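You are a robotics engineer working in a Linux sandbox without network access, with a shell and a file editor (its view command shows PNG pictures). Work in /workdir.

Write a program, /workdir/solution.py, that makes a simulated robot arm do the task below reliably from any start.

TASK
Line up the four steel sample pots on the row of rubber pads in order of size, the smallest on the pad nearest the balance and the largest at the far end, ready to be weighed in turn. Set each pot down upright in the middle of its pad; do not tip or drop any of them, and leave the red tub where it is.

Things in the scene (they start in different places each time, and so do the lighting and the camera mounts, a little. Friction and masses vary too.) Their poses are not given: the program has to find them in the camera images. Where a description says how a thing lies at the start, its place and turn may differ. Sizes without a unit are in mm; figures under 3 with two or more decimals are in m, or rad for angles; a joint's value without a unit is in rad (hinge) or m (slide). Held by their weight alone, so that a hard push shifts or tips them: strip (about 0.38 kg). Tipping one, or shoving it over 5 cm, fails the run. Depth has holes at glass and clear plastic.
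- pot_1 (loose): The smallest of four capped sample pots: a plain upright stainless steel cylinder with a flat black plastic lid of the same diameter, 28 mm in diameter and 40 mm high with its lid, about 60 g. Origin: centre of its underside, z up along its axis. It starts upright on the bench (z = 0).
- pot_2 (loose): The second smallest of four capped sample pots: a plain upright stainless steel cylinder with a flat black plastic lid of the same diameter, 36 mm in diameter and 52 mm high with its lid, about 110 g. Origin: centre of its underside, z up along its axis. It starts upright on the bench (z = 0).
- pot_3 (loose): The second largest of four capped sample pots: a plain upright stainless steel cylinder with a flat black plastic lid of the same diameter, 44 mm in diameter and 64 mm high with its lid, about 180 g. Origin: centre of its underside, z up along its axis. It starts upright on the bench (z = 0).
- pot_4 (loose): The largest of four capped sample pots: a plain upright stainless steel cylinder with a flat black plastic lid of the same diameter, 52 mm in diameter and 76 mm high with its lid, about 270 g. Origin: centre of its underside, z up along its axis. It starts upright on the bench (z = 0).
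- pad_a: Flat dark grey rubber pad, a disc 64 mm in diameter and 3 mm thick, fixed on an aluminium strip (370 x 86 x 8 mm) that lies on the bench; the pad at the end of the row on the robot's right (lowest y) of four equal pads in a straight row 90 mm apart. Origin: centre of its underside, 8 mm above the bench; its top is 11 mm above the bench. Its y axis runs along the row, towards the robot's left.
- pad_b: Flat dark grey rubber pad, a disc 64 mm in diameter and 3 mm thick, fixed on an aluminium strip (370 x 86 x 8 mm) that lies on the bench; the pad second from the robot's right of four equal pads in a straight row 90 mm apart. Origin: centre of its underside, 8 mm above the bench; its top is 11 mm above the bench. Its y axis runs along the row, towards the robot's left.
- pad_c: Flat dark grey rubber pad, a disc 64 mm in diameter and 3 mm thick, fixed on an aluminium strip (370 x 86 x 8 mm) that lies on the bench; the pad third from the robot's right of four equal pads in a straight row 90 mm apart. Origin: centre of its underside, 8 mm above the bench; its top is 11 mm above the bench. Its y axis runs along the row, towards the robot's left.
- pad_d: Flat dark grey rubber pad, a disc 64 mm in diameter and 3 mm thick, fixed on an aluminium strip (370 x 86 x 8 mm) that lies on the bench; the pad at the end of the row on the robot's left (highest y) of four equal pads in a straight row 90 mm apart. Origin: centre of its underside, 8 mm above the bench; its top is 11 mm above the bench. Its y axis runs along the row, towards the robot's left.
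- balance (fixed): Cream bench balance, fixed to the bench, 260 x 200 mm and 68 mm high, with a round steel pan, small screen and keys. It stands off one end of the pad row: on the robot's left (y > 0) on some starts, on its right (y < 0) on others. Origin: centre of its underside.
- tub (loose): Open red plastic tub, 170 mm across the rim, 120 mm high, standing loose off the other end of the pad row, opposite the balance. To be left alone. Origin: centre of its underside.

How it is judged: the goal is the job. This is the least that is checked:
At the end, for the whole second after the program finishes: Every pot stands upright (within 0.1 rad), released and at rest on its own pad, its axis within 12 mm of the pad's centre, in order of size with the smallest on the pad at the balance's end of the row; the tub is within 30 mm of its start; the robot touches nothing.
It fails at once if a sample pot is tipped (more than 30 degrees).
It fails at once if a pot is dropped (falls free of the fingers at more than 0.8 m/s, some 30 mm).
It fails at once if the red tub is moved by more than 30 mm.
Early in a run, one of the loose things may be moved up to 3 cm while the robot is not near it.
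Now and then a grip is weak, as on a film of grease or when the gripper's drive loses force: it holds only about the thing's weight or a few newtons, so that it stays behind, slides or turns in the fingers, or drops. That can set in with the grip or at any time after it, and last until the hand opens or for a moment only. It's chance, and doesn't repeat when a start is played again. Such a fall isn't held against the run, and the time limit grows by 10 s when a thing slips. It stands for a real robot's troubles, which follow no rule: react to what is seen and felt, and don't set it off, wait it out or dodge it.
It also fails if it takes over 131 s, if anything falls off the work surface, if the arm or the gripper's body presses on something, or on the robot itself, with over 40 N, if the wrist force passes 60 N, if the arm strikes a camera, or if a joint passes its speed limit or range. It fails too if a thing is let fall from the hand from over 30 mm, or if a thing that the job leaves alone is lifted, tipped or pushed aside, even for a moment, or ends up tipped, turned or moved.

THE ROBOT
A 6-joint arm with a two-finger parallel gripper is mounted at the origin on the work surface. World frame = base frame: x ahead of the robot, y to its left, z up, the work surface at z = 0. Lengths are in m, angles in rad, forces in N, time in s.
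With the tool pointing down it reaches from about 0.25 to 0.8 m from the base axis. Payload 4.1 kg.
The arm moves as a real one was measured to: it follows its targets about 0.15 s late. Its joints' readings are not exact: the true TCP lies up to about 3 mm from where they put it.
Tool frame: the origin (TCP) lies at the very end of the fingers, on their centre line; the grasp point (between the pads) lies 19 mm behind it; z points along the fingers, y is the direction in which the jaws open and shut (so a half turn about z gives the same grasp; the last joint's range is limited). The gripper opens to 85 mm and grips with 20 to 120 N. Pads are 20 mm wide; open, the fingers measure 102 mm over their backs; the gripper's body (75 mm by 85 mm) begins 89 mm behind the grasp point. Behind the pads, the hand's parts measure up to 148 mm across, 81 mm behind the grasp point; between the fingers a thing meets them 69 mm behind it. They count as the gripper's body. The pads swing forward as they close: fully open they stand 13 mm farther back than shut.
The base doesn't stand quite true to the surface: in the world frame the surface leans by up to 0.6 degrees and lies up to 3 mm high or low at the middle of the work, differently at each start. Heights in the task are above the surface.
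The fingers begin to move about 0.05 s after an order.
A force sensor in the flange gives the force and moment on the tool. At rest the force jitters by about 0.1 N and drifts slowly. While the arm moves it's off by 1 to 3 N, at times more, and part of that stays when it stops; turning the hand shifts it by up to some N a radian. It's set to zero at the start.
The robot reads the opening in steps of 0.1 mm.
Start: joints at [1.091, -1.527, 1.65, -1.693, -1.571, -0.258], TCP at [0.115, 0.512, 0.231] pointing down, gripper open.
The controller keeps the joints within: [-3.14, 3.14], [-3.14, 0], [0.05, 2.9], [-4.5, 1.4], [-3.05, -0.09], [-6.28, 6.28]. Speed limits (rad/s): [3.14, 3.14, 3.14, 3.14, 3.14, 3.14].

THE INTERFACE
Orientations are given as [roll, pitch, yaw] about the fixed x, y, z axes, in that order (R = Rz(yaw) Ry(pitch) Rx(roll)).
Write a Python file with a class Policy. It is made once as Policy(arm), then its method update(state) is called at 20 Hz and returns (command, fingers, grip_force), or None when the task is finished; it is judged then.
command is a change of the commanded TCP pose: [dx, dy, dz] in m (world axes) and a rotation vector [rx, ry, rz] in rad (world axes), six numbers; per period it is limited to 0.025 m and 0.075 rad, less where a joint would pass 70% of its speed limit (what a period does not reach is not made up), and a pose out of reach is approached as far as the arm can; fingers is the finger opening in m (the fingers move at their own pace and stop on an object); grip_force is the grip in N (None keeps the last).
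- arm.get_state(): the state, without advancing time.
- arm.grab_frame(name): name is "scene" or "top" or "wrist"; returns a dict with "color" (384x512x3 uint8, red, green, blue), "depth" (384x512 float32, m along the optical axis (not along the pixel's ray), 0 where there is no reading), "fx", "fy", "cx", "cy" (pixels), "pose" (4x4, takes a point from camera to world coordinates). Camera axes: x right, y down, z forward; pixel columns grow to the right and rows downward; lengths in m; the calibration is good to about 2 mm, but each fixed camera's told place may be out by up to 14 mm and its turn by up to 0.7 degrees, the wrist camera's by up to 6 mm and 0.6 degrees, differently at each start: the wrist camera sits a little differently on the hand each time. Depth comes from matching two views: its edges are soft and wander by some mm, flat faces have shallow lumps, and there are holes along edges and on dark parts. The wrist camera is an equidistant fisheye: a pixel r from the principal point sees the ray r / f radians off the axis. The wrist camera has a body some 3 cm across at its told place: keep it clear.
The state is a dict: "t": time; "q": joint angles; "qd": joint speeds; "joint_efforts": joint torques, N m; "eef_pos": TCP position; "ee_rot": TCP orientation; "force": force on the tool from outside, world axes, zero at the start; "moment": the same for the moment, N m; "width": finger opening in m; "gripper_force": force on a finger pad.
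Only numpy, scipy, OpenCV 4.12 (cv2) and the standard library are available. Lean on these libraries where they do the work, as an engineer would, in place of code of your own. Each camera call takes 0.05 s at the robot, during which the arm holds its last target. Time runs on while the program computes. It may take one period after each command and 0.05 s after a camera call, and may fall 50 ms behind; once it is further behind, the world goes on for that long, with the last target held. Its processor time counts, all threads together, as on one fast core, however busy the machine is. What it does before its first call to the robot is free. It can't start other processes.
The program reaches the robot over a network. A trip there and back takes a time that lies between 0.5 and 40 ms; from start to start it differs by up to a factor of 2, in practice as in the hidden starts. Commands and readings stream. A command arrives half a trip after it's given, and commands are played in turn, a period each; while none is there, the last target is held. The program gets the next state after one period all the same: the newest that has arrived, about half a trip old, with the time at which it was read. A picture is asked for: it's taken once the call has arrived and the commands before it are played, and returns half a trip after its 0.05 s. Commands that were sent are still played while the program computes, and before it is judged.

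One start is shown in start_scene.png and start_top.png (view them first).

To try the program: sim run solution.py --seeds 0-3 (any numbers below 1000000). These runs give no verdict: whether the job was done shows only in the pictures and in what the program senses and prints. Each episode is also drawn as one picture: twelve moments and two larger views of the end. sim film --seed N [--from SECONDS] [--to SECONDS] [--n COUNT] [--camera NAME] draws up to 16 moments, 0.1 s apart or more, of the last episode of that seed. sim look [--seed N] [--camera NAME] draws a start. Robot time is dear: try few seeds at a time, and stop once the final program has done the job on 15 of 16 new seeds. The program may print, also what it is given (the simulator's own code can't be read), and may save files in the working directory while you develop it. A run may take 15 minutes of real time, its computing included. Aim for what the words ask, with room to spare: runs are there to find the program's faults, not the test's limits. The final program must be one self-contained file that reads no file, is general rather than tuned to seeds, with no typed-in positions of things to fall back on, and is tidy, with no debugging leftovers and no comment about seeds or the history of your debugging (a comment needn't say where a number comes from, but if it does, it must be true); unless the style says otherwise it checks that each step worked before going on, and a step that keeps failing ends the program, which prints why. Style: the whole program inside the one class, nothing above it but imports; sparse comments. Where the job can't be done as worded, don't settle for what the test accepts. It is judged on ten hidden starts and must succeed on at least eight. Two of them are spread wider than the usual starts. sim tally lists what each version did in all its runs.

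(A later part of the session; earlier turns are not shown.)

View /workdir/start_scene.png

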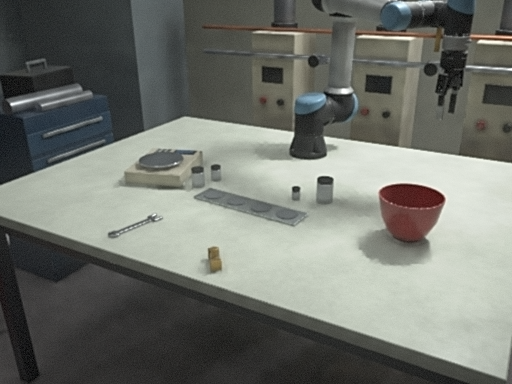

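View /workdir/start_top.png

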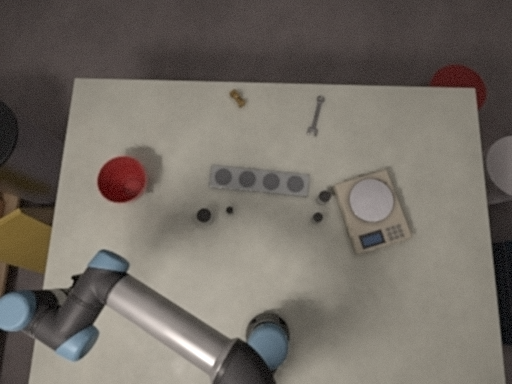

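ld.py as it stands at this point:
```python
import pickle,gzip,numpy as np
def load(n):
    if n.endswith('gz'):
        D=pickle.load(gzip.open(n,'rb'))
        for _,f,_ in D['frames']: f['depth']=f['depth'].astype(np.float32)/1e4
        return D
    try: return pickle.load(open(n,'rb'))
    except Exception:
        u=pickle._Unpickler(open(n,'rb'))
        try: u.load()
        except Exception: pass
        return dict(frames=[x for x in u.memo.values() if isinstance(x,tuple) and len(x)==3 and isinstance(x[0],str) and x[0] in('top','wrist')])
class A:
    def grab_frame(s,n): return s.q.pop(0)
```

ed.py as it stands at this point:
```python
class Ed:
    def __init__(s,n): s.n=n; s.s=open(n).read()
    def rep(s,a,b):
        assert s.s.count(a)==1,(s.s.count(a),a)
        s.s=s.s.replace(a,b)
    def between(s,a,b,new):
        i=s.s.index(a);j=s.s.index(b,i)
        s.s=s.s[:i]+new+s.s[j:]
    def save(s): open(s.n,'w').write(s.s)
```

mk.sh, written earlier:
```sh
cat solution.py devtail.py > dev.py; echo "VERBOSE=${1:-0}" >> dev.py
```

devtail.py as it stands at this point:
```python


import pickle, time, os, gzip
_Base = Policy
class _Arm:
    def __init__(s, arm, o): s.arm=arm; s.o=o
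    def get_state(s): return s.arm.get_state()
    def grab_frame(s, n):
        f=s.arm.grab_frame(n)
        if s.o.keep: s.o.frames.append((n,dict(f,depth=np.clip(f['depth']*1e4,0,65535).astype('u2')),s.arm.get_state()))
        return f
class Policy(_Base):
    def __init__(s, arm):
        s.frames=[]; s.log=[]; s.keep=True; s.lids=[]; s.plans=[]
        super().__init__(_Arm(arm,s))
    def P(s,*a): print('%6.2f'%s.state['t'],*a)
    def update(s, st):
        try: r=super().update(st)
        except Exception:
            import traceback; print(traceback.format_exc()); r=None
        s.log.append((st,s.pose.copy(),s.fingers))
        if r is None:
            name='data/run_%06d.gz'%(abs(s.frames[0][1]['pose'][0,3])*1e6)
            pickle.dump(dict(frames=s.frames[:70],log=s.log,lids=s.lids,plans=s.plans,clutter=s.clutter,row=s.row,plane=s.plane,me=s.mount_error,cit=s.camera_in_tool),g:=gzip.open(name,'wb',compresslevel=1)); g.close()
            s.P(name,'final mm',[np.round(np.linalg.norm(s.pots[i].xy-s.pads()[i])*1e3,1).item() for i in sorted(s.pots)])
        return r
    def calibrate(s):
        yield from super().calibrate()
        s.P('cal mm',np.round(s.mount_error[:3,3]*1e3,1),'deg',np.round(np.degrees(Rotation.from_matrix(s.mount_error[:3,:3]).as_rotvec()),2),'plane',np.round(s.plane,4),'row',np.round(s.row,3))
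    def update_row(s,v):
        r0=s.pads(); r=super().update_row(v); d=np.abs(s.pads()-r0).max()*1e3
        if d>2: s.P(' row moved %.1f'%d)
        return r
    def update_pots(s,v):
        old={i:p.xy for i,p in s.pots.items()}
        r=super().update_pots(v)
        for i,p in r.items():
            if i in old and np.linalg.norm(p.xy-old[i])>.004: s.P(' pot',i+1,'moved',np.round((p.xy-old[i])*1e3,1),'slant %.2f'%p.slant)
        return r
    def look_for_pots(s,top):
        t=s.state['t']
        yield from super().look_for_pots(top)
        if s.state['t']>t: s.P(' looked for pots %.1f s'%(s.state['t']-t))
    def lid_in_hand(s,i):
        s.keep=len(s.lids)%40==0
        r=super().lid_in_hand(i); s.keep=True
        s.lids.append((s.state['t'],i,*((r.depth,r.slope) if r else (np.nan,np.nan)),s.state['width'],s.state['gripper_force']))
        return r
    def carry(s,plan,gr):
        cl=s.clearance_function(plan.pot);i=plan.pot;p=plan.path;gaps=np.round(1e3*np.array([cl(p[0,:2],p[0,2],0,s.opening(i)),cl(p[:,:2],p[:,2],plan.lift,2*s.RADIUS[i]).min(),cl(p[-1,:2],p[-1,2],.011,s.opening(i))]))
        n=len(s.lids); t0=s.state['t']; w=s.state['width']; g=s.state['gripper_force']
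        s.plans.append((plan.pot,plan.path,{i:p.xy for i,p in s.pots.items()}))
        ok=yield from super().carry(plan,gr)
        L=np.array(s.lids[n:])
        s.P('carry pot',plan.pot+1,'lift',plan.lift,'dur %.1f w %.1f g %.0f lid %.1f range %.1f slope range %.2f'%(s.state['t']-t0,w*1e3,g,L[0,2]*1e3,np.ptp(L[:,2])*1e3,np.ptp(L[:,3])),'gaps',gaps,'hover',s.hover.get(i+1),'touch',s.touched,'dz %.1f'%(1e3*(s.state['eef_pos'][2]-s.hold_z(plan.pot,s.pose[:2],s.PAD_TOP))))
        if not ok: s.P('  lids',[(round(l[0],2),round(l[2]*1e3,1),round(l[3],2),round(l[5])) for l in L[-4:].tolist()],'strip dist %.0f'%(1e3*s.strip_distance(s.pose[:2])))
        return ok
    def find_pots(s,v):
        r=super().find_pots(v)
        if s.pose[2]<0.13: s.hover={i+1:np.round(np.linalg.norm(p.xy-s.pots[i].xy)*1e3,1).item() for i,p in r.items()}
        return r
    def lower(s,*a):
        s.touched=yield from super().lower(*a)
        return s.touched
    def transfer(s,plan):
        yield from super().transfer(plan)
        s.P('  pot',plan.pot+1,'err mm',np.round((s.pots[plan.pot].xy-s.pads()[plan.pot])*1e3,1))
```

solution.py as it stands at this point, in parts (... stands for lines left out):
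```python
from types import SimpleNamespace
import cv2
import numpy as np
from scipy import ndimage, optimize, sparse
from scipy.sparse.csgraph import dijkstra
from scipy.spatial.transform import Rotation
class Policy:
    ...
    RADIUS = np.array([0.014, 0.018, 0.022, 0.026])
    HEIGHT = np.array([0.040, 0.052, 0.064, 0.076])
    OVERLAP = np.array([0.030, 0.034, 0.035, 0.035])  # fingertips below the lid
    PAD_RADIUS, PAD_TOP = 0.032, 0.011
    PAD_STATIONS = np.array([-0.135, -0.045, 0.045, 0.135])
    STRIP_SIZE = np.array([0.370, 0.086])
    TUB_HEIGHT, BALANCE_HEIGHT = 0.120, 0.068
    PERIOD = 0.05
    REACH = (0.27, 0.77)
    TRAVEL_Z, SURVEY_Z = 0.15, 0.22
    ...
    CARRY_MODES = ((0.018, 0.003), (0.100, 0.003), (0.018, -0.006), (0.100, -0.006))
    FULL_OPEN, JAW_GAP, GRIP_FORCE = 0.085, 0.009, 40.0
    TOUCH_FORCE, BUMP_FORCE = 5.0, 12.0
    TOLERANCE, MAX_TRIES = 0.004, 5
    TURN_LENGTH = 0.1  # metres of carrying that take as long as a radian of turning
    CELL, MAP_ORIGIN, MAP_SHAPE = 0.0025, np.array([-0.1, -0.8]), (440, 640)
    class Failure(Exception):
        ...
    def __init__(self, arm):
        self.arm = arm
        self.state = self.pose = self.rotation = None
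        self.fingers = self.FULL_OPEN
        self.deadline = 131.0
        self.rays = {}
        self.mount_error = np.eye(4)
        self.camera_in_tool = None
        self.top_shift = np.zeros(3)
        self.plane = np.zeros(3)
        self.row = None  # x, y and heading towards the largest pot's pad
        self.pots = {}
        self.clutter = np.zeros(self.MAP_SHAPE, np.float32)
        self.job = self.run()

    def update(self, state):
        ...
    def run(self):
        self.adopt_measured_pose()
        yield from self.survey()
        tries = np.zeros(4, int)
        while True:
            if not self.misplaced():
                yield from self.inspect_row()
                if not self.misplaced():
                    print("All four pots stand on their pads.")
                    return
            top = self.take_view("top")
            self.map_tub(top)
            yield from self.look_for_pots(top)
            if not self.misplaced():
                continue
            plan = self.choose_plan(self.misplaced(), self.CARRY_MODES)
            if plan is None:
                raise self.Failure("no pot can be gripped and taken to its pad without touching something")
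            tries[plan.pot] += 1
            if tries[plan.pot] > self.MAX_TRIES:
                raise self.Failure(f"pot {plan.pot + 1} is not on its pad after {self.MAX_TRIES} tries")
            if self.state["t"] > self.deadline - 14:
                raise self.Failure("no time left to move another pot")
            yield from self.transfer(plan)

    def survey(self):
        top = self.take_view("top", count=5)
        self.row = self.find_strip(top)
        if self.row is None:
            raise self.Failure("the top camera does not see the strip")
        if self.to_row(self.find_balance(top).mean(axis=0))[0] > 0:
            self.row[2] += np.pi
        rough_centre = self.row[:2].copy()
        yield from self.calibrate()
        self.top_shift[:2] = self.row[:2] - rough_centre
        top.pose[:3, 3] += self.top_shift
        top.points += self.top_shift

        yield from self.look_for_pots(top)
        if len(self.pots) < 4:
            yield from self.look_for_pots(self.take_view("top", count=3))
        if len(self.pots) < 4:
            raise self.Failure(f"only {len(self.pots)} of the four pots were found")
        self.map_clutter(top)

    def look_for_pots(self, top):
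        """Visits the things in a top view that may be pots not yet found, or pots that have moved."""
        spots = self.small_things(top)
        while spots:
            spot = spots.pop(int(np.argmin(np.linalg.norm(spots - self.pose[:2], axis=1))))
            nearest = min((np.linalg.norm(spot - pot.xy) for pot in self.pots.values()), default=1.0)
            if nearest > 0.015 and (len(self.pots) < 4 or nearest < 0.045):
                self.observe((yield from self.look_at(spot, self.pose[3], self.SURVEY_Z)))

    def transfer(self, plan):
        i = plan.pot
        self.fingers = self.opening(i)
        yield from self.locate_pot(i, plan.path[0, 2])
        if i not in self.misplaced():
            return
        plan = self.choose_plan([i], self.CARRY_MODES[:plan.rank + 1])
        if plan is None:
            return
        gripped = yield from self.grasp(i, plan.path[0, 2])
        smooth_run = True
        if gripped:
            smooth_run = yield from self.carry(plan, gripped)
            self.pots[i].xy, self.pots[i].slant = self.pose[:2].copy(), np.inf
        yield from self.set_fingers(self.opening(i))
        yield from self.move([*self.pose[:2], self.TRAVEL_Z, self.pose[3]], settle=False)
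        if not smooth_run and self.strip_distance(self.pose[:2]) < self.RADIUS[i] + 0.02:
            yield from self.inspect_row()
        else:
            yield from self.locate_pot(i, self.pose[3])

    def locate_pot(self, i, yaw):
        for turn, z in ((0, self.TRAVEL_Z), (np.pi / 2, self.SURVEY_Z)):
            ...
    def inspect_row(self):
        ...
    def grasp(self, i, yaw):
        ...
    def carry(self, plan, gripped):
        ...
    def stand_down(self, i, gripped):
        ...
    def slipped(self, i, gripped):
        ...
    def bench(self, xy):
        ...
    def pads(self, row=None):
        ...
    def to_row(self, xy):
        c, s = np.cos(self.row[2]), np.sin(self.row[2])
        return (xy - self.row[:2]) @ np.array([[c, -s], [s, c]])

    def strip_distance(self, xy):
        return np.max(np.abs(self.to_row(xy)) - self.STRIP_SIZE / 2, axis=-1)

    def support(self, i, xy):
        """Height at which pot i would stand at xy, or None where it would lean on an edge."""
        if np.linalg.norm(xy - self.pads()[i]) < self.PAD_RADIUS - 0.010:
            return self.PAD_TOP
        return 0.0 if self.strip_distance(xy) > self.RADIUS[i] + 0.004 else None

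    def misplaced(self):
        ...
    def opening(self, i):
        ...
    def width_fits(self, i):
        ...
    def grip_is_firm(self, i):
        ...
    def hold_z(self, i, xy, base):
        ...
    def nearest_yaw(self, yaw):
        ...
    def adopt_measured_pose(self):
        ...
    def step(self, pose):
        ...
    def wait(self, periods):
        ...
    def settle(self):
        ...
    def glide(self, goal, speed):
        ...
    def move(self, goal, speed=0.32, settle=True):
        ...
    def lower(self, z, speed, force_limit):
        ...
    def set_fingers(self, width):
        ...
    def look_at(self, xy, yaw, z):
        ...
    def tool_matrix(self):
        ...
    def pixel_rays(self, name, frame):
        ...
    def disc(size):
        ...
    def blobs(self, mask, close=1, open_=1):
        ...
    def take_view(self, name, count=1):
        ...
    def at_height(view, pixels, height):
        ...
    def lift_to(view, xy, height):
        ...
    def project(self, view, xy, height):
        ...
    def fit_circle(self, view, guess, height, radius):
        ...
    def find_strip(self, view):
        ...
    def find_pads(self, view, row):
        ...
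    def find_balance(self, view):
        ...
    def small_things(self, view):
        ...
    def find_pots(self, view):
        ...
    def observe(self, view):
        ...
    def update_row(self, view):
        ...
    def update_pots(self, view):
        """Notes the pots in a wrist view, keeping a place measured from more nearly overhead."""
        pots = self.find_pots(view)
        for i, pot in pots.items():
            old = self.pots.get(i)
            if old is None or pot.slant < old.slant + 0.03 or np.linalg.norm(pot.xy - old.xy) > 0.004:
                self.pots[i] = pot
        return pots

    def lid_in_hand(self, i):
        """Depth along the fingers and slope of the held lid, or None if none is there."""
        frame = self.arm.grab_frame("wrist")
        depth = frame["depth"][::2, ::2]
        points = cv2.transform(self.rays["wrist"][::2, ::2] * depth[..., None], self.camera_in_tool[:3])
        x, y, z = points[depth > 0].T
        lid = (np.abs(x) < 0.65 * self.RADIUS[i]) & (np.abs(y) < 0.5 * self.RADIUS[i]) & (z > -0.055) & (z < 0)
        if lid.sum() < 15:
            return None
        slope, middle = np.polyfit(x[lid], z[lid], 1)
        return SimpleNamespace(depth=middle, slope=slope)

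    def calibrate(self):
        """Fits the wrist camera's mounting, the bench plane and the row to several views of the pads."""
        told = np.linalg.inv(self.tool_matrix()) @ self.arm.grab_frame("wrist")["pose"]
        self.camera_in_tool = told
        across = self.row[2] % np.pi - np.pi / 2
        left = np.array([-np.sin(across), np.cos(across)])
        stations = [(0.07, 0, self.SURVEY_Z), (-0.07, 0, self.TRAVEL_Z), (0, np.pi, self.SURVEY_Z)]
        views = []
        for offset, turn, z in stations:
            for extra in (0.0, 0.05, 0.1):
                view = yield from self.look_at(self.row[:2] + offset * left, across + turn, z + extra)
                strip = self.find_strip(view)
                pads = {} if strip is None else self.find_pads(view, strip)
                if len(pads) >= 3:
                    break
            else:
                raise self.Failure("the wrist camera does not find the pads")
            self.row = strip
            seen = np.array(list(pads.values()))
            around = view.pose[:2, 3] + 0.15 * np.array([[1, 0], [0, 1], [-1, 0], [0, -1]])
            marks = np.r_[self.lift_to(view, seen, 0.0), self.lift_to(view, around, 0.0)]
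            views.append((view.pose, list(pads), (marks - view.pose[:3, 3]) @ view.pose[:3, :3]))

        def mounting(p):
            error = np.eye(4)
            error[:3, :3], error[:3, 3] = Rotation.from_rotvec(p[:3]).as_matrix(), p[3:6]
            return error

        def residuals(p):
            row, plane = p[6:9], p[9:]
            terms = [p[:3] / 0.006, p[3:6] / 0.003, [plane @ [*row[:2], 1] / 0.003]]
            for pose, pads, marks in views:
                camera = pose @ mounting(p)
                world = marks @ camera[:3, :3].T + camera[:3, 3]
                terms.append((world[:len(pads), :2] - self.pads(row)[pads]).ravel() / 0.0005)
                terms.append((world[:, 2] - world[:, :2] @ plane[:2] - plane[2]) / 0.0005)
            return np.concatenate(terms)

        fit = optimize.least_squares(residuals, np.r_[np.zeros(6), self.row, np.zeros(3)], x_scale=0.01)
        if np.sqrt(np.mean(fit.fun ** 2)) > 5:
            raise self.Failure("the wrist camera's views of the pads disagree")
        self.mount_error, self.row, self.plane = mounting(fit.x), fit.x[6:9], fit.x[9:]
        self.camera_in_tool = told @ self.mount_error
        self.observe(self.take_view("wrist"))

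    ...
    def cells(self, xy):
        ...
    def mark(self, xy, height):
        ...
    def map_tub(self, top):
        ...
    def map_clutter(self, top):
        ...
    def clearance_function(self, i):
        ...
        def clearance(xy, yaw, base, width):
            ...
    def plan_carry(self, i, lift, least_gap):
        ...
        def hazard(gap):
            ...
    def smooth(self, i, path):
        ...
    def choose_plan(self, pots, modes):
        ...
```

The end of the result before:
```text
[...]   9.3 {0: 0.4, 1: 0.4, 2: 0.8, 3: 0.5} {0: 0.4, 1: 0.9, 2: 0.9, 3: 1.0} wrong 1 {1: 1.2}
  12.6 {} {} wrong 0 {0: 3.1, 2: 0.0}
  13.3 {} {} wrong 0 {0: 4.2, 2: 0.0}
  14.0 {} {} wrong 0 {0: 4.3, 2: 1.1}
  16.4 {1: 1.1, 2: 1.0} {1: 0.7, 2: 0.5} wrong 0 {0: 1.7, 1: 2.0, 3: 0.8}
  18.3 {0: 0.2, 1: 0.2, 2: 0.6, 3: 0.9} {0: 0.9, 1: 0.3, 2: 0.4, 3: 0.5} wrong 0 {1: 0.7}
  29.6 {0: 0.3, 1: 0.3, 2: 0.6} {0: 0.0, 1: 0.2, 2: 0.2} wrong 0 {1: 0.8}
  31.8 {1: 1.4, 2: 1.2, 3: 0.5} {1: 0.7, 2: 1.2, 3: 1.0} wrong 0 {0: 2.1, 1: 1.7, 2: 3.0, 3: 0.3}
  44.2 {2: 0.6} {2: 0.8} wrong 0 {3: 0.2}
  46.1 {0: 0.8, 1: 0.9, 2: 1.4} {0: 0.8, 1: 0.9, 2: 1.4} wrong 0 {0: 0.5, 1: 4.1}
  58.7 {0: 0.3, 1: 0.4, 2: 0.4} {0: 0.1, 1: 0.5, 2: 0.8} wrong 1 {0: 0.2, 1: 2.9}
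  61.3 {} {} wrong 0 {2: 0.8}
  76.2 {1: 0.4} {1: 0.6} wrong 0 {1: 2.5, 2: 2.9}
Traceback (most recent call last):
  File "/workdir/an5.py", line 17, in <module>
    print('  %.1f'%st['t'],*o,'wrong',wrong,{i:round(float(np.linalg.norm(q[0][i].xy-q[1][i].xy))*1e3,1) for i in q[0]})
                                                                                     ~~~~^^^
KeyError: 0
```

```bash
cd /workdir; rm data/run_210833.pkl; sh mk.sh 0; sim run dev.py --seeds 24,34,30,26
```

```text
seed 24: ran (81.62 s, 1.72 s of it while the program computed)
  peaks (forces smoothed over 0.04 s; joint_speed as a share of its limit): {'wrist_N': 12.61, 'joint_speed': 0.48}
  printed:
      8.53 cal mm [3.8 4.2 0.3] deg [-0.26  0.14  0.48] plane [ 0.0068  0.0051 -0.0049] row [0.574 0.058 4.546]
     10.27  looked for pots 1.7 s
     25.18 carry pot 1 lift 0.018 dur 10.5 w 25.7 g 40 lid -30.8 range 0.3 slope range 0.08 gaps [120.  37.  37.] hover 0.4 touch True dz 1.6
     27.43   pot 1 err mm [-0.2 -0.6]
     40.45 carry pot 4 lift 0.018 dur 8.0 w 50.2 g 40 lid -39.4 range 0.1 slope range 0.02 gaps [ 54.  66. 152.] hover 0.3 touch True dz -0.0
     42.60   pot 4 err mm [-0.   0.2]
     45.00  pot 2 moved [-0.4  5. ] slant 0.55
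     56.89 carry pot 3 lift 0.018 dur 8.7 w 42.2 g 40 lid -38.5 range 0.1 slope range 0.02 gaps [41. 38. 40.] hover 0.4 touch True dz -0.2
     59.09   pot 3 err mm [0.  0.1]
     75.77 carry pot 2 lift 0.018 dur 11.5 w 34.1 g 39 lid -35.1 range 0.2 slope range 0.02 gaps [83. 34. 42.] hover 0.6 touch True dz 1.6
     77.97   pot 2 err mm [ 0.3 -2. ]
    All four pots stand on their pads.
     79.77 data/run_213708.gz final mm [1.0, 1.8, 0.8, 0.7]
seed 34: ran (94.12 s, 2.13 s of it while the program computed)
  peaks (forces smoothed over 0.04 s; joint_speed as a share of its limit): {'wrist_N': 12.88, 'joint_speed': 0.64}
  printed:
      8.52 cal mm [ 2.9 -3.  -2.3] deg [-0.04 -0.39  0.27] plane [-0.0015 -0.0014 -0.0006] row [0.577 0.044 1.496]
     14.34  looked for pots 5.8 s
     19.04  looked for pots 4.7 s
     30.68 carry pot 4 lift 0.018 dur 6.7 w 50.0 g 40 lid -39.0 range 0.2 slope range 0.01 gaps [54. 27. 75.] hover 0.3 touch True dz 1.3
     32.83   pot 4 err mm [-0.4 -0.3]
     37.63  looked for pots 4.8 s
     51.36 carry pot 1 lift 0.018 dur 7.9 w 25.5 g 40 lid -31.5 range 0.3 slope range 0.04 gaps [61. 61. 75.] hover 0.6 touch True dz -0.4
     53.66   pot 1 err mm [ 1. -1.]
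     57.17  looked for pots 3.5 s
     69.65 carry pot 3 lift 0.018 dur 7.8 w 42.1 g 39 lid -38.4 range 0.1 slope range 0.02 gaps [143.  45.  46.] hover 0.4 touch True dz 0.1
     71.85   pot 3 err mm [ 0.1 -0.1]
     75.56  looked for pots 3.7 s
     87.95 carry pot 2 lift 0.018 dur 8.0 w 33.9 g 39 lid -35.0 range 0.2 slope range 0.02 gaps [-5.  3. 41.] hover 0.3 touch True dz 1.3
     90.20   pot 2 err mm [-0.7  0.4]
    All four pots stand on their pads.
     92.05 data/run_210570.gz final mm [0.8, 1.0, 0.7, 2.7]
seed 30: ran (77.5 s, 1.6 s of it while the program computed)
  peaks (forces smoothed over 0.04 s; joint_speed as a share of its limit): {'wrist_N': 10.82, 'joint_speed': 0.47}
  printed:
      9.01 cal mm [-1.4 -3.7 -1.6] deg [-0.43  0.31  0.34] plane [ 0.0075 -0.0081 -0.0059] row [ 0.654 -0.047 -1.46 ]
     12.07  looked for pots 3.1 s
     25.15 carry pot 4 lift 0.018 dur 7.3 w 50.2 g 40 lid -37.7 range 0.2 slope range 0.01 gaps [45. 37. 43.] hover 0.6 touch True dz 1.2
     27.25   pot 4 err mm [-1.   0.2]
     37.73 carry pot 1 lift 0.018 dur 5.5 w 25.7 g 40 lid -30.7 range 0.2 slope range 0.03 gaps [ 32.  35. 106.] hover 0.4 touch True dz 0.8
     40.03   pot 1 err mm [-0.5 -0.5]
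     42.00  looked for pots 2.0 s
     53.47 carry pot 2 lift 0.018 dur 6.1 w 34.1 g 39 lid -35.4 range 0.2 slope range 0.01 gaps [100.  58.  59.] hover 0.7 touch True dz 0.7
     55.72   pot 2 err mm [-0.9  0.2]
     57.42  pot 3 moved [0.9 4.5] slant 0.00
     71.06 carry pot 3 lift 0.018 dur 10.5 w 42.2 g 40 lid -38.2 range 0.1 slope range 0.02 gaps [40. 35. 42.] hover 0.7 touch True dz -0.5
     73.26   pot 3 err mm [-0.6 -0.1]
    All four pots stand on their pads.
     75.66 data/run_202700.gz final mm [0.5, 1.1, 0.7, 2.2]
seed 26: ran (82.94 s, 1.97 s of it while the program computed)
  peaks (forces smoothed over 0.04 s; joint_speed as a share of its limit): {'wrist_N': 10.54, 'joint_speed': 0.5}
  printed:
      8.59 cal mm [-0.3 -3.9 -0.8] deg [ 0.19  0.28 -0.02] plane [-0.0014 -0.0062  0.0011] row [ 0.573  0.031 -1.227]
     15.11  row moved 2.1
     15.11  looked for pots 6.5 s
     18.73  pot 2 moved [-1.1 -5.6] slant 0.29
     18.73  looked for pots 3.6 s
     29.33 carry pot 3 lift 0.018 dur 5.5 w 41.9 g 40 lid -35.8 range 0.1 slope range 0.01 gaps [ 55.  76. 107.] hover 0.7 touch True dz 0.9
     31.48   pot 3 err mm [-1.1 -0.7]
     32.93  pot 2 moved [0.8 5.4] slant 0.03
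     34.43  pot 2 moved [-1.3  4. ] slant 0.22
     34.43  looked for pots 3.0 s
     36.08  pot 2 moved [ 1.6 -3.7] slant 0.00
     44.18 carry pot 2 lift 0.018 dur 5.0 w 33.8 g 39 lid -34.6 range 0.2 slope range 0.02 gaps [81. 45. 47.] hover 1.0 touch True dz 0.5
     46.38   pot 2 err mm [-0.4  0.1]
     49.09  looked for pots 2.7 s
     59.57 carry pot 1 lift 0.018 dur 6.3 w 25.5 g 40 lid -30.3 range 0.2 slope range 0.03 gaps [30. 31. 38.] hover 1.1 touch True dz 0.1
     61.82   pot 1 err mm [0.  0.4]
     65.03  looked for pots 3.2 s
     66.21  row moved 2.7
     76.73 carry pot 4 lift 0.018 dur 7.4 w 50.0 g 40 lid -36.8 range 0.2 slope range 0.01 gaps [169.  40.  40.] hover 0.9 touch True dz 1.2
     78.83   pot 4 err mm [-0.6 -0.2]
     80.99  row moved 3.1
    All four pots stand on their pads.
     80.99 data/run_235243.gz final mm [0.8, 1.2, 1.3, 1.3]
seed 24 drawn, picture: /workdir/pics/film_10_24.png
seed 26 drawn, picture: /workdir/pics/film_10_26.png
seed 30 drawn, picture: /workdir/pics/film_10_30.png
seed 34 drawn, picture: /workdir/pics/film_10_34.png
4 run
```

```bash
cd /workdir; cat > an6.py <<'E'
import glob,numpy as np,cv2,sys
from ld import *
from solution import Policy
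np.set_printoptions(precision=1,suppress=True,linewidth=200)
for n in sorted(glob.glob('data/run_*')):
    D=load(n);a=A();p=Policy(a);p.pose=np.array([.1,.5,.23,1.3])
    a.q=[f for _,f,_ in D['frames'][:5]];top=p.take_view('top',5)
    r=p.find_strip(top);print(n,'row shift',(D['row'][:2]-r[:2])*1e3,'angle %.1f'%np.degrees((D['row'][2]-r[2]+1.57)%np.pi-1.57),'plane',(top.plane-D['plane'])*1e3)
    S=np.array(p.small_things(top));pots=D['plans'][0][2]
    for i,xy in sorted(pots.items()):
        d=xy-S;k=np.linalg.norm(d,axis=1).argmin();print('   ',i,xy*1e3,d[k]*1e3)
    m=(top.height>.0045)&(top.height<.016)
    for b in p.blobs(m,3,9): print('    rect',np.array(cv2.minAreaRect(np.float32(p.at_height(top,b,.008)))[1])*1e3)
E
python3 an6.py; python3 - <<'E'
import sys;sys.path.insert(0,'/workdir')
from ld import *;import cv2
D=load('/workdir/data/run_210570.gz')
ims=[f['color'][...,::-1] for n,f,st in D['frames'] if n=='wrist' and 76<st['t']<81][:3]
cv2.imwrite('/workdir/data/a.png',np.hstack(ims))
E
```

View /workdir/data/a.png

```text
data/run_202700.gz row shift [12.9  4.7] angle -1.0 plane [-2.5  2.8 -2.5]
    0 [555.4   6.4] [12.5  3.4]
    1 [488.4  25.4] [11.2  6.2]
    2 [572.2 245.6] [13.6  5. ]
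    3 [ 422.7 -193.3] [-7.7 21.4]
    rect [ 98.  368.5]
    rect [87.9 53.6]
data/run_210294.pkl row shift [13.  -0.6] angle 1.9 plane [-4.5  4.2 -2.6]
    0 [575.   40.1] [ 2.7 14. ]
    1 [ 522.3 -211.2] [14.2  0.4]
    2 [509.4 -26.7] [12.4 -1.7]
    3 [475.2 227.9] [9.7 0.8]
    rect [366.6 109.6]
    rect [67.3 51.9]
data/run_210570.gz row shift [-7.1 26.3] angle 0.0 plane [ 4.8 -2.9 -0.6]
    0 [476. 157.] [ 5.  12.4]
    1 [ 387.8 -191.7] [4.1 7.5]
    2 [362.3 233.5] [ 4.6 14.5]
    3 [466.   52.1] [ 7.1 10. ]
    rect [39.7 34.6]
    rect [376.3  92.4]
    rect [71.7 80.4]
data/run_213708.gz row shift [  9.7 -17.7] angle 0.3 plane [-4.8  7.3  0.4]
    0 [444.8 -97.8] [ 35.1 -20.5]
    1 [ 503.3 -268.1] [ 11.4 -20.7]
    2 [369.  272.8] [ 10.  -13.9]
    3 [408.6 155.2] [ 10.1 -12.2]
    rect [369.1  92.4]
    rect [52.2 40.1]
data/run_215724.pkl row shift [-13.1  -6.4] angle -1.8 plane [ 2.9  5.6 14.7]
    0 [432.9  32. ] [-10.8  -2. ]
    1 [524.3  81.9] [-3.2 25.6]
    2 [538.3 235.8] [-9.9  1.4]
    3 [432.3 -86.8] [-9.1 -4.5]
    rect [367.4  94.4]
data/run_216745.pkl row shift [-0.1  9.9] angle -0.2 plane [-3.  -4.4  4.7]
    0 [405.6  68.8] [-20.6   9.4]
    1 [ 493.4 -152.3] [-1.5  9.1]
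    2 [390.3 233.5] [ 1.  14.9]
    3 [491.5  25.8] [0.8 8.3]
    rect [31.9 33. ]
    rect [371.1  90.9]
    rect [81.  69.5]
data/run_227304.pkl row shift [ 3.3 15.9] angle 0.6 plane [-3.7  5.5  9.3]
    0 [409.4 139.6] [-8.4 -2.6]
    1 [487.3 153.2] [-7.7 -1. ]
    2 [ 434.2 -123.4] [-3.5 -3.3]
    3 [ 433.4 -208.3] [-3.3 -4. ]
    rect [366.2  95.7]
    rect [56.4 90.2]
data/run_235243.gz row shift [-9.8 -0.6] angle 0.8 plane [ -4.    8.1 -10.7]
    0 [393.7 282.9] [16.7 -2.7]
    1 [473.4  79.8] [ 15.7 -10.6]
    2 [494.  -88.1] [17.5 -4.9]
    3 [ 386.7 -184.2] [19.2 -6.9]
    rect [ 95.  371.5]
    rect [49.5 40.6]
```

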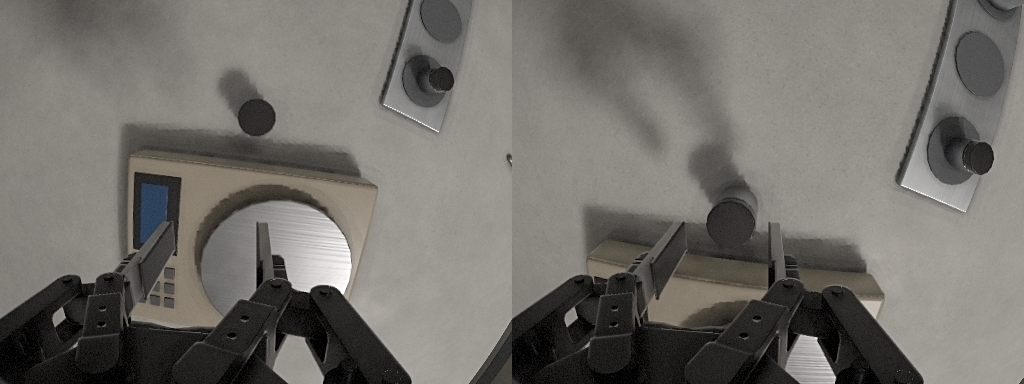

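```bash
cd /workdir; for s in 26 34 24 30; do sim film --seed $s --from 0 --to 7.5 --n 16 --camera top; done > data/l; cat data/l; python3 - <<'E'
import cv2,numpy as np
o=[]
for l in open('data/l'):
    im=cv2.imread(l.split()[-1]);T=[im[r*225:(r+1)*225,c*300:(c+1)*300] for r in range(4) for c in range(4)]
    t=[cv2.resize(np.clip(128+2*(x.astype(int)-T[0]),0,255).astype('u1')[50:160,70:230],(256,176)) for x in T]
    o+= [np.hstack(t[:8]),np.hstack(t[8:])]
cv2.imwrite('data/a.png',np.vstack(o))
E
```

View /workdir/data/a.png

```text
picture: /workdir/pics/part_1_26.png
picture: /workdir/pics/part_2_34.png
picture: /workdir/pics/part_3_24.png
picture: /workdir/pics/part_4_30.png
```

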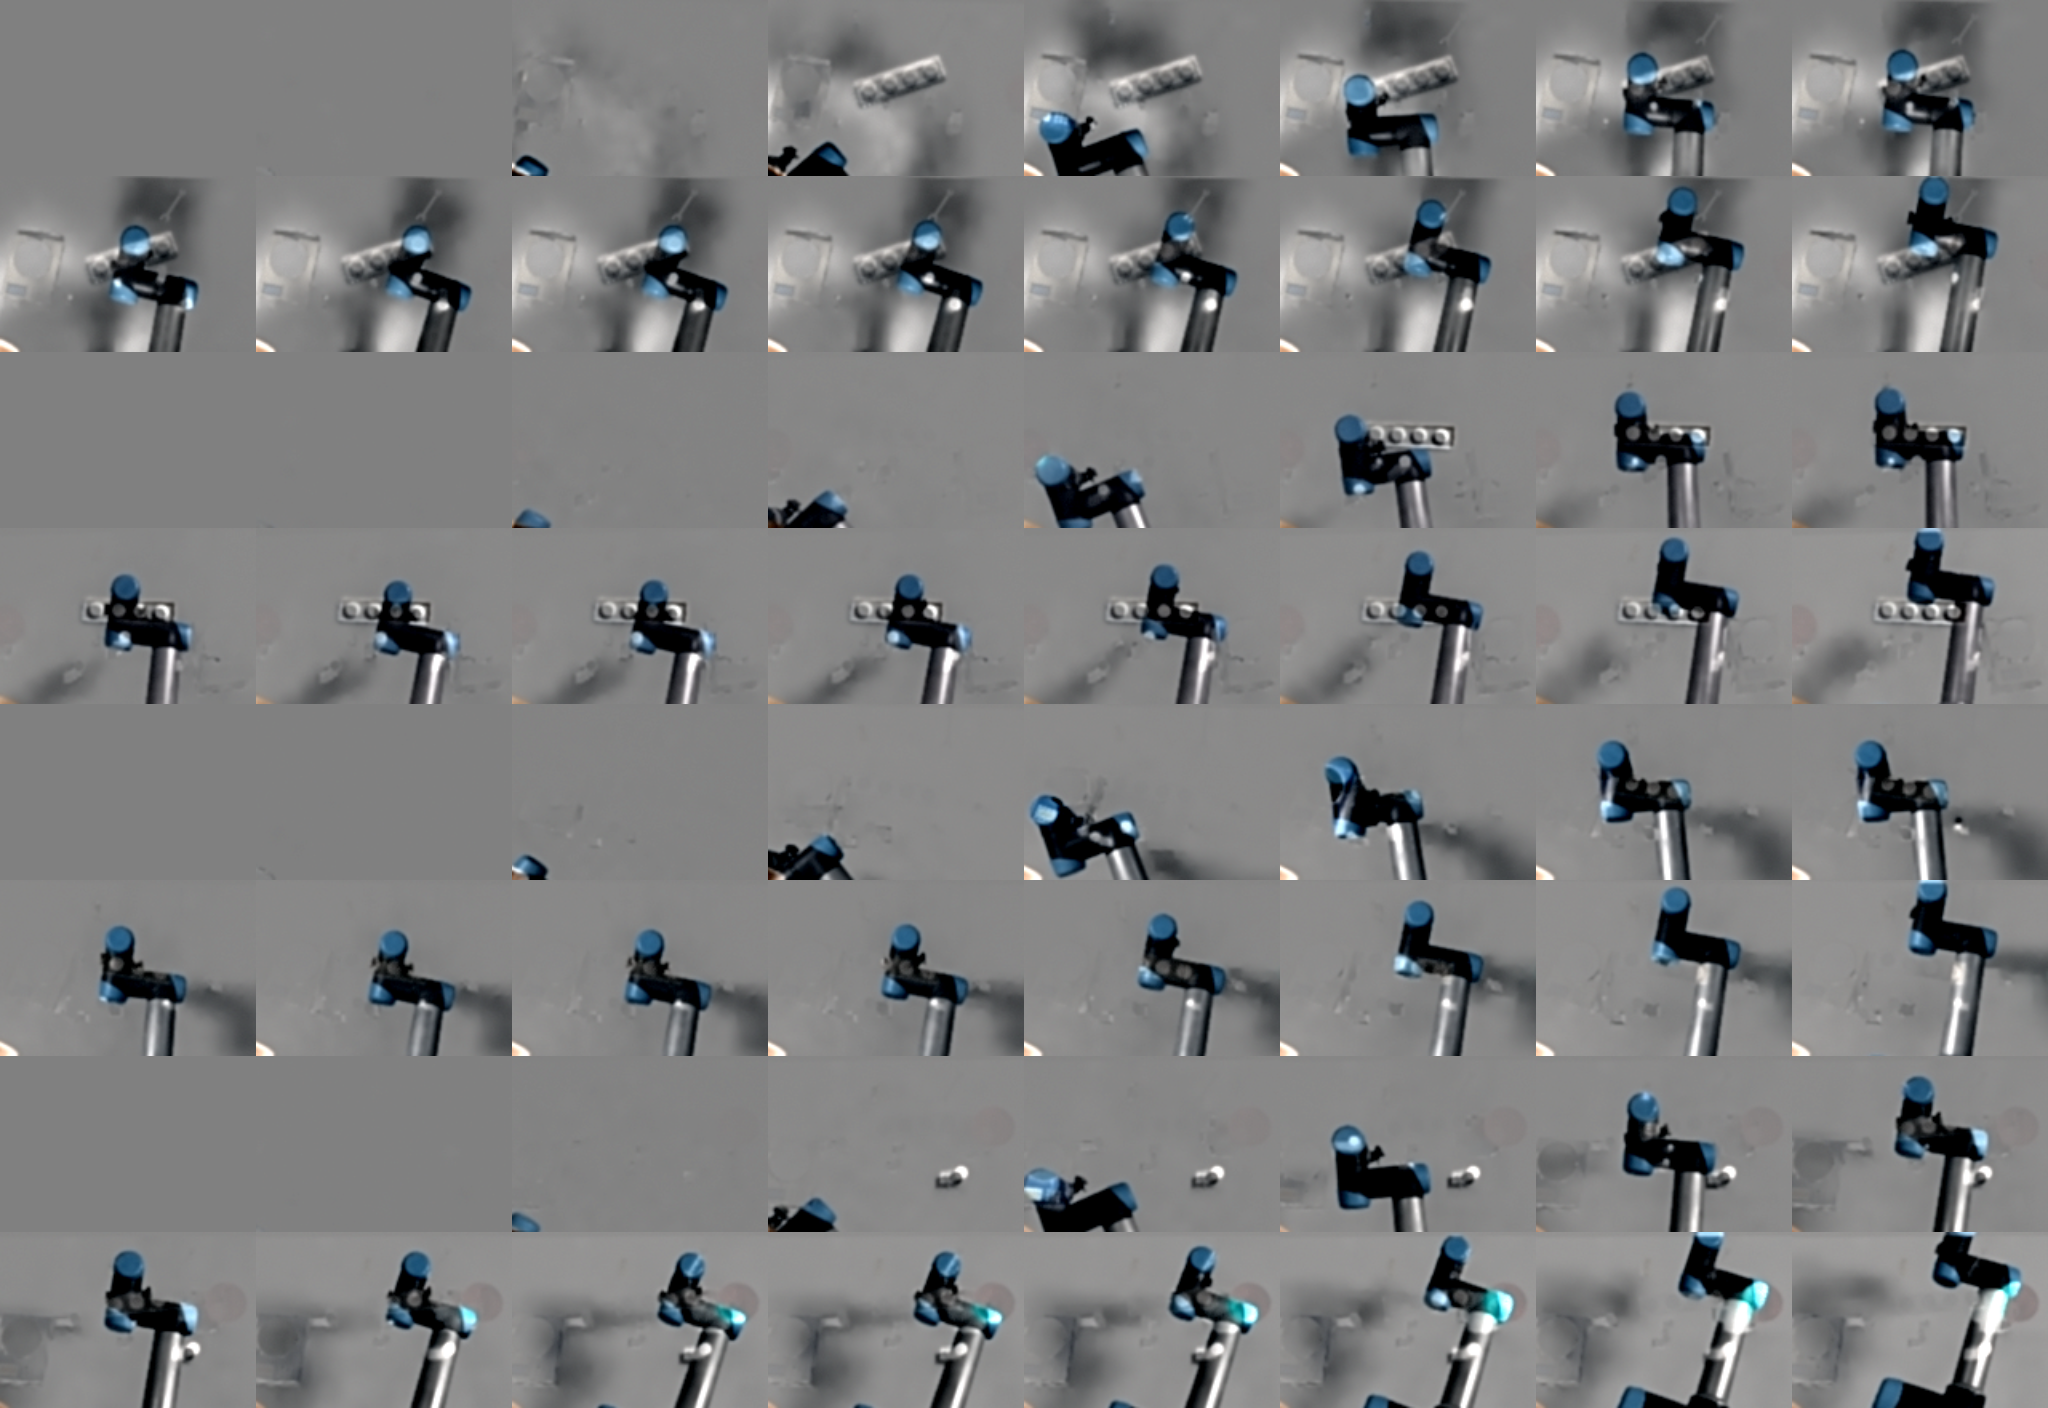

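```bash
cd /workdir; python3 - <<'E'
from ed import Ed
e=Ed('solution.py')
e.between("    def survey","    def transfer",'''    def survey(self):
        top = self.take_view("top", count=5)
        self.row = rough_row = self.find_strip(top)
        if self.row is None:
            raise self.Failure("the top camera does not see the strip")
        if self.to_row(self.find_balance(top).mean(axis=0))[0] > 0:
            self.row[2] += np.pi
        spots = self.small_things(top)

        for _ in range(3):
            self.pots.clear()
            if (yield from self.calibrate()):
                yield from self.look_for_pots(spots, 0.035)
                if (yield from self.confirm_row()):
                    break
            print("The views of the pads disagree; surveying again.")
        else:
            raise self.Failure("the wrist camera could not be calibrated on the pads")

        # The median, because one thing may have been moved since the top view was taken.
        offsets = [min((pot.xy - spot for spot in spots), key=np.linalg.norm) for pot in self.pots.values() if spots]
        self.top_shift[:2] = np.median(offsets + [self.row[:2] - rough_row[:2]], axis=0)
        top.pose[:3, 3] += self.top_shift
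        top.points += self.top_shift
        if len(self.pots) < 4:
            yield from self.look_for_pots(self.small_things(top) + self.small_things(self.take_view("top", 3)), 0.015)
        if len(self.pots) < 4:
            raise self.Failure(f"only {len(self.pots)} of the four pots were found")
        self.map_clutter(top)

    def look_for_pots(self, spots, slack):
        """Visits the spots that may be pots not yet found, or pots that have moved by more than slack."""
        spots = list(spots)
        while spots:
            spot = spots.pop(int(np.argmin(np.linalg.norm(spots - self.pose[:2], axis=1))))
            nearest = min((np.linalg.norm(spot - pot.xy) for pot in self.pots.values()), default=1.0)
            if nearest > slack and (len(self.pots) < 4 or nearest < slack + 0.03 and slack < 0.03):
                self.update_pots((yield from self.look_at(spot, self.pose[3], self.SURVEY_Z)))

    def confirm_row(self):
        """Checks the calibration and the row from a hand angle that the fit did not use."""
        view = yield from self.look_at(self.row[:2], self.pose[3] - np.pi / 3, self.SURVEY_Z)
        errors = [np.linalg.norm(xy - self.pads()[k]) for k, xy in self.find_pads(view, self.row).items()]
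        self.update_pots(view)
        return len(errors) >= 2 and np.median(errors) < 0.003

''')
e.rep("""    def look_for_pots(self, spots, slack):
        \"\"\"Visits the spots that may be pots not yet found, or pots that have moved by more than slack.\"\"\"
""","""    def look_for_pots(self, spots, slack):
        \"\"\"Visits the spots that lie more than slack from every known pot, until all four are known.\"\"\"
""")
e.rep("""        while spots:
""","""        while spots and len(self.pots) < 4:
""")
e.rep("""            nearest = min((np.linalg.norm(spot - pot.xy) for pot in self.pots.values()), default=1.0)
            if nearest > slack and (len(self.pots) < 4 or nearest < slack + 0.03 and slack < 0.03):
""","""            if self.pot_distance(spot) > slack:
""")
e.rep("""            top = self.take_view("top")
            self.map_tub(top)
            yield from self.look_for_pots(top)
""","""            yield from self.check_for_moves()
""")
e.rep("""    def transfer(""",'''    def check_for_moves(self):
        top = self.take_view("top")
        self.map_tub(top)
        for spot in self.small_things(top):
            if 0.015 < self.pot_distance(spot) < 0.045:
                self.observe((yield from self.look_at(spot, self.pose[3], self.SURVEY_Z)))

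    def transfer(''')
e.rep("""    def support(""",'''    def pot_distance(self, xy):
        return min((np.linalg.norm(xy - pot.xy) for pot in self.pots.values()), default=np.inf)

    def support(''')
e.rep("""        told = np.linalg.inv""","""        self.mount_error = np.eye(4)
        told = np.linalg.inv""")
e.rep("""        if np.sqrt(np.mean(fit.fun ** 2)) > 5:
            raise self.Failure("the wrist camera's views of the pads disagree")
""","""        if np.sqrt(np.mean(fit.fun ** 2)) > 3:
            return False
""")
e.rep("""        self.observe(self.take_view("wrist"))
""","""        self.update_pots(self.take_view("wrist"))
        return True
""")
e.rep("np.linalg.norm(pot.xy - old.xy) > 0.004:","np.linalg.norm(pot.xy - old.xy) > 0.004 + 0.02 * pot.slant:")
e.save()
e=Ed('devtail.py')
e.rep("        yield from super().calibrate()\n","        ok=yield from super().calibrate()\n")
e.rep("np.round(s.row,3))\n","np.round(s.row,3),ok)\n        return ok\n")
e.between("    def look_for_pots","    def lid_in_hand",'''    def check_for_moves(s):
        t=s.state['t']
        yield from super().check_for_moves()
        if s.state['t']>t+.5: s.P(' checked moves %.1f s'%(s.state['t']-t))
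    def survey(s):
        yield from super().survey()
        s.P('surveyed; top shift',np.round(s.top_shift*1e3,1))
    def confirm_row(s):
        ok=yield from super().confirm_row()
        s.P('confirm',ok,[round(float(np.linalg.norm(x-s.pads()[k]))*1e3,1) for k,x in s.lastpads.items()])
        return ok
    def find_pads(s,v,r):
        s.lastpads=super().find_pads(v,r); return s.lastpads
''')
e.save()
E
cat > injtail.py <<'E'

_Dev=Policy
class Policy(_Dev):
    """Loosens the grip once per pot, unknown to the program."""
    cur=None; loose=None; n=0
    def carry(s,plan,gr):
        s.done=getattr(s,'done',set()); s.cur=None if plan.pot in s.done or s.n>=3 else plan; s.t0=s.state['t']
        r=yield from super().carry(plan,gr); s.cur=None
        return r
    def update(s,st):
        if s.loose: st=dict(st,width=s.loose[0],gripper_force=40.)
        r=super().update(st)
        if r is None: return r
        if s.cur and not s.loose:
            i=s.cur.pot; d=s.strip_distance(st['eef_pos'][:2]); rr=s.RADIUS[i]
            if [d<rr+.004, d<0.002, st['t']-s.t0>2.2][s.n]:
                s.loose=(st['width'],2*rr+.0008); s.done.add(i); s.n+=1; s.P('LOOSEN pot',i+1,'strip dist %.0f'%(d*1e3))
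        if s.loose and s.fingers>s.loose[1]: s.loose=None
        return (r[0],s.loose[1],r[2]) if s.loose else r
E
sh mk.sh 0; cat dev.py injtail.py > inj.py; sim run inj.py --seeds 37,33
```

```text
seed 37: ran (115.67 s, 2.28 s of it while the program computed)
  peaks (forces smoothed over 0.04 s; joint_speed as a share of its limit): {'wrist_N': 11.32, 'joint_speed': 0.54}
  printed:
      9.06 cal mm [ 1.6 -1.8 -1.5] deg [-0.39 -0.24  0.17] plane [-0.0013 -0.0122 -0.0014] row [ 0.593 -0.092  1.349] True
     11.97 confirm True [0.4, 0.2, 0.2, 0.4]
     11.97 surveyed; top shift [-8. -1.  0.]
     19.55 LOOSEN pot 2 strip dist 22
    Pot 2 slipped; standing it down.
     21.46 carry pot 2 lift 0.018 dur 4.4 w 34.1 g 39 lid -34.4 range 17.7 slope range 0.08 gaps [37. 36. 72.] hover 1.1 touch False dz 1.8
     21.46   lids [(19.4, -34.5, 0.02, 40), (19.6, -34.5, 0.01, 40), (19.81, -24.8, -0.06, 40), (20.61, -16.8, 0.0, 40)] strip dist 24
     24.41   pot 2 err mm [-57.   44.7]
     25.92  checked moves 1.5 s
     35.66 carry pot 2 lift 0.018 dur 4.8 w 33.9 g 39 lid -34.4 range 0.1 slope range 0.02 gaps [44. 43. 72.] hover 1.1 touch True dz 0.5
     37.91   pot 2 err mm [-0.3  0.1]
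     48.05 LOOSEN pot 4 strip dist 0
    Pot 4 slipped; standing it down.
     50.30 carry pot 4 lift 0.018 dur 7.4 w 50.2 g 40 lid -37.3 range 16.7 slope range 0.01 gaps [70. 42. 73.] hover 0.8 touch False dz 0.8
     50.30   lids [(47.74, -37.2, 0.01, 42), (47.94, -37.2, 0.01, 42), (48.15, -34.7, 0.01, 40), (49.35, -20.6, 0.02, 40)] strip dist 30
     53.30  pot 4 moved [ 1.6 -5.4] slant 0.13
     53.30   pot 4 err mm [-74.8  -7.7]
     62.96 carry pot 4 lift 0.018 dur 4.7 w 50.2 g 41 lid -38.0 range 0.1 slope range 0.01 gaps [46. 46. 64.] hover 0.9 touch True dz 0.8
     65.16   pot 4 err mm [-1.  -0.7]
     72.87 LOOSEN pot 1 strip dist 114
    Pot 1 slipped; standing it down.
     74.22 carry pot 1 lift 0.018 dur 3.6 w 25.7 g 40 lid -30.9 range 18.2 slope range 0.03 gaps [73. 30. 39.] hover 0.6 touch False dz 2.1
     74.22   lids [(72.57, -30.9, 0.01, 39), (72.77, -31.1, 0.0, 39), (72.97, -28.7, -0.01, 40), (73.38, -12.9, -0.02, 40)] strip dist 124
     76.53  pot 1 moved [4.5 1. ] slant 0.00
     76.53   pot 1 err mm [-67.1 440.2]
     92.65 carry pot 1 lift 0.018 dur 11.8 w 25.7 g 40 lid -30.8 range 0.2 slope range 0.04 gaps [32. 30. 32.] hover 0.4 touch True dz -0.8
     94.90   pot 1 err mm [-0.   0.5]
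    109.25 carry pot 3 lift 0.018 dur 9.0 w 42.2 g 40 lid -36.9 range 0.2 slope range 0.01 gaps [37. 35. 44.] hover 0.9 touch True dz 0.2
    111.50   pot 3 err mm [0.5 0.1]
    All four pots stand on their pads.
    113.70 data/run_220097.gz final mm [0.5, 0.4, 1.2, 0.8]
seed 33: ran (119.47 s, 2.54 s of it while the program computed)
  peaks (forces smoothed over 0.04 s; joint_speed as a share of its limit): {'wrist_N': 8.86, 'joint_speed': 0.55}
  printed:
      9.22 cal mm [-1.5  5.1  0.4] deg [-0.22  0.21 -0.09] plane [-0.0074 -0.0056  0.0034] row [ 0.646 -0.101  4.357] True
     12.13  pot 1 moved [-1.4 -3.8] slant 0.34
     12.13 confirm True [0.5, 0.3, 0.4, 0.4]
     12.13 surveyed; top shift [5.  0.2 0. ]
     22.63 LOOSEN pot 4 strip dist 30
    Pot 4 slipped; standing it down.
     24.28 carry pot 4 lift 0.018 dur 6.5 w 50.0 g 40 lid -38.3 range 17.9 slope range 0.01 gaps [ 39.  42. 178.] hover 0.5 touch False dz 2.1
     24.28   lids [(22.32, -38.3, 0.01, 42), (22.53, -38.3, 0.01, 42), (22.73, -35.9, 0.01, 40), (23.43, -20.4, 0.02, 40)] strip dist 33
     27.03  row moved 3.8
     27.03   pot 4 err mm [-61.1  62.5]
     37.03 carry pot 4 lift 0.018 dur 4.9 w 50.0 g 40 lid -37.9 range 0.1 slope range 0.01 gaps [154. 173. 192.] hover 0.7 touch True dz 0.6
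     39.13   pot 4 err mm [-0.1  0.1]
     53.92 LOOSEN pot 1 strip dist -3
    Pot 1 slipped; standing it down.
     55.63 carry pot 1 lift 0.018 dur 11.0 w 25.5 g 40 lid -29.4 range 5.4 slope range 0.06 gaps [ 52.  52. 139.] hover 0.5 touch False dz 0.3
     55.63   lids [(53.83, -29.3, 0.01, 40), (54.02, -27.8, -0.01, 40), (54.23, -24.2, -0.0, 40), (54.63, -24.2, -0.01, 40)] strip dist -23
     58.63   pot 1 err mm [-21.9   0.1]
     67.10 carry pot 1 lift 0.018 dur 3.3 w 25.5 g 40 lid -30.9 range 0.1 slope range 0.03 gaps [105. 125. 138.] hover 0.8 touch True dz 0.5
     69.30   pot 1 err mm [-0.1 -0.1]
    No firm grip on pot 2.
     76.50   pot 2 err mm [-165.9   98.9]
    Pot 2 slipped; standing it down.
     82.55 LOOSEN pot 2 strip dist 145
     83.80 carry pot 2 lift 0.018 dur 3.5 w 33.9 g 39 lid -35.3 range 5.4 slope range 0.00 gaps [100.  58.  58.] hover 0.9 touch False dz -10.5
     83.80   lids [(81.24, -35.3, 0.02, 40), (81.45, -35.3, 0.02, 40), (81.9, -29.9, 0.01, 47)] strip dist 145
     86.10   pot 2 err mm [-164.8   97.6]
     96.56 carry pot 2 lift 0.018 dur 6.6 w 33.9 g 39 lid -35.3 range 0.2 slope range 0.02 gaps [102.  58.  58.] hover 0.9 touch True dz 0.6
     98.76   pot 2 err mm [-0.4 -0.4]
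    113.26 carry pot 3 lift 0.018 dur 9.4 w 42.1 g 40 lid -37.6 range 0.2 slope range 0.02 gaps [34. 36. 36.] hover 0.8 touch True dz -0.7
    115.46   pot 3 err mm [-0.1 -0.2]
    All four pots stand on their pads.
    117.27 data/run_244736.gz final mm [0.4, 0.8, 0.5, 0.4]
seed 33 drawn, picture: /workdir/pics/film_12_33.png
seed 37 drawn, picture: /workdir/pics/film_12_37.png
2 run
```

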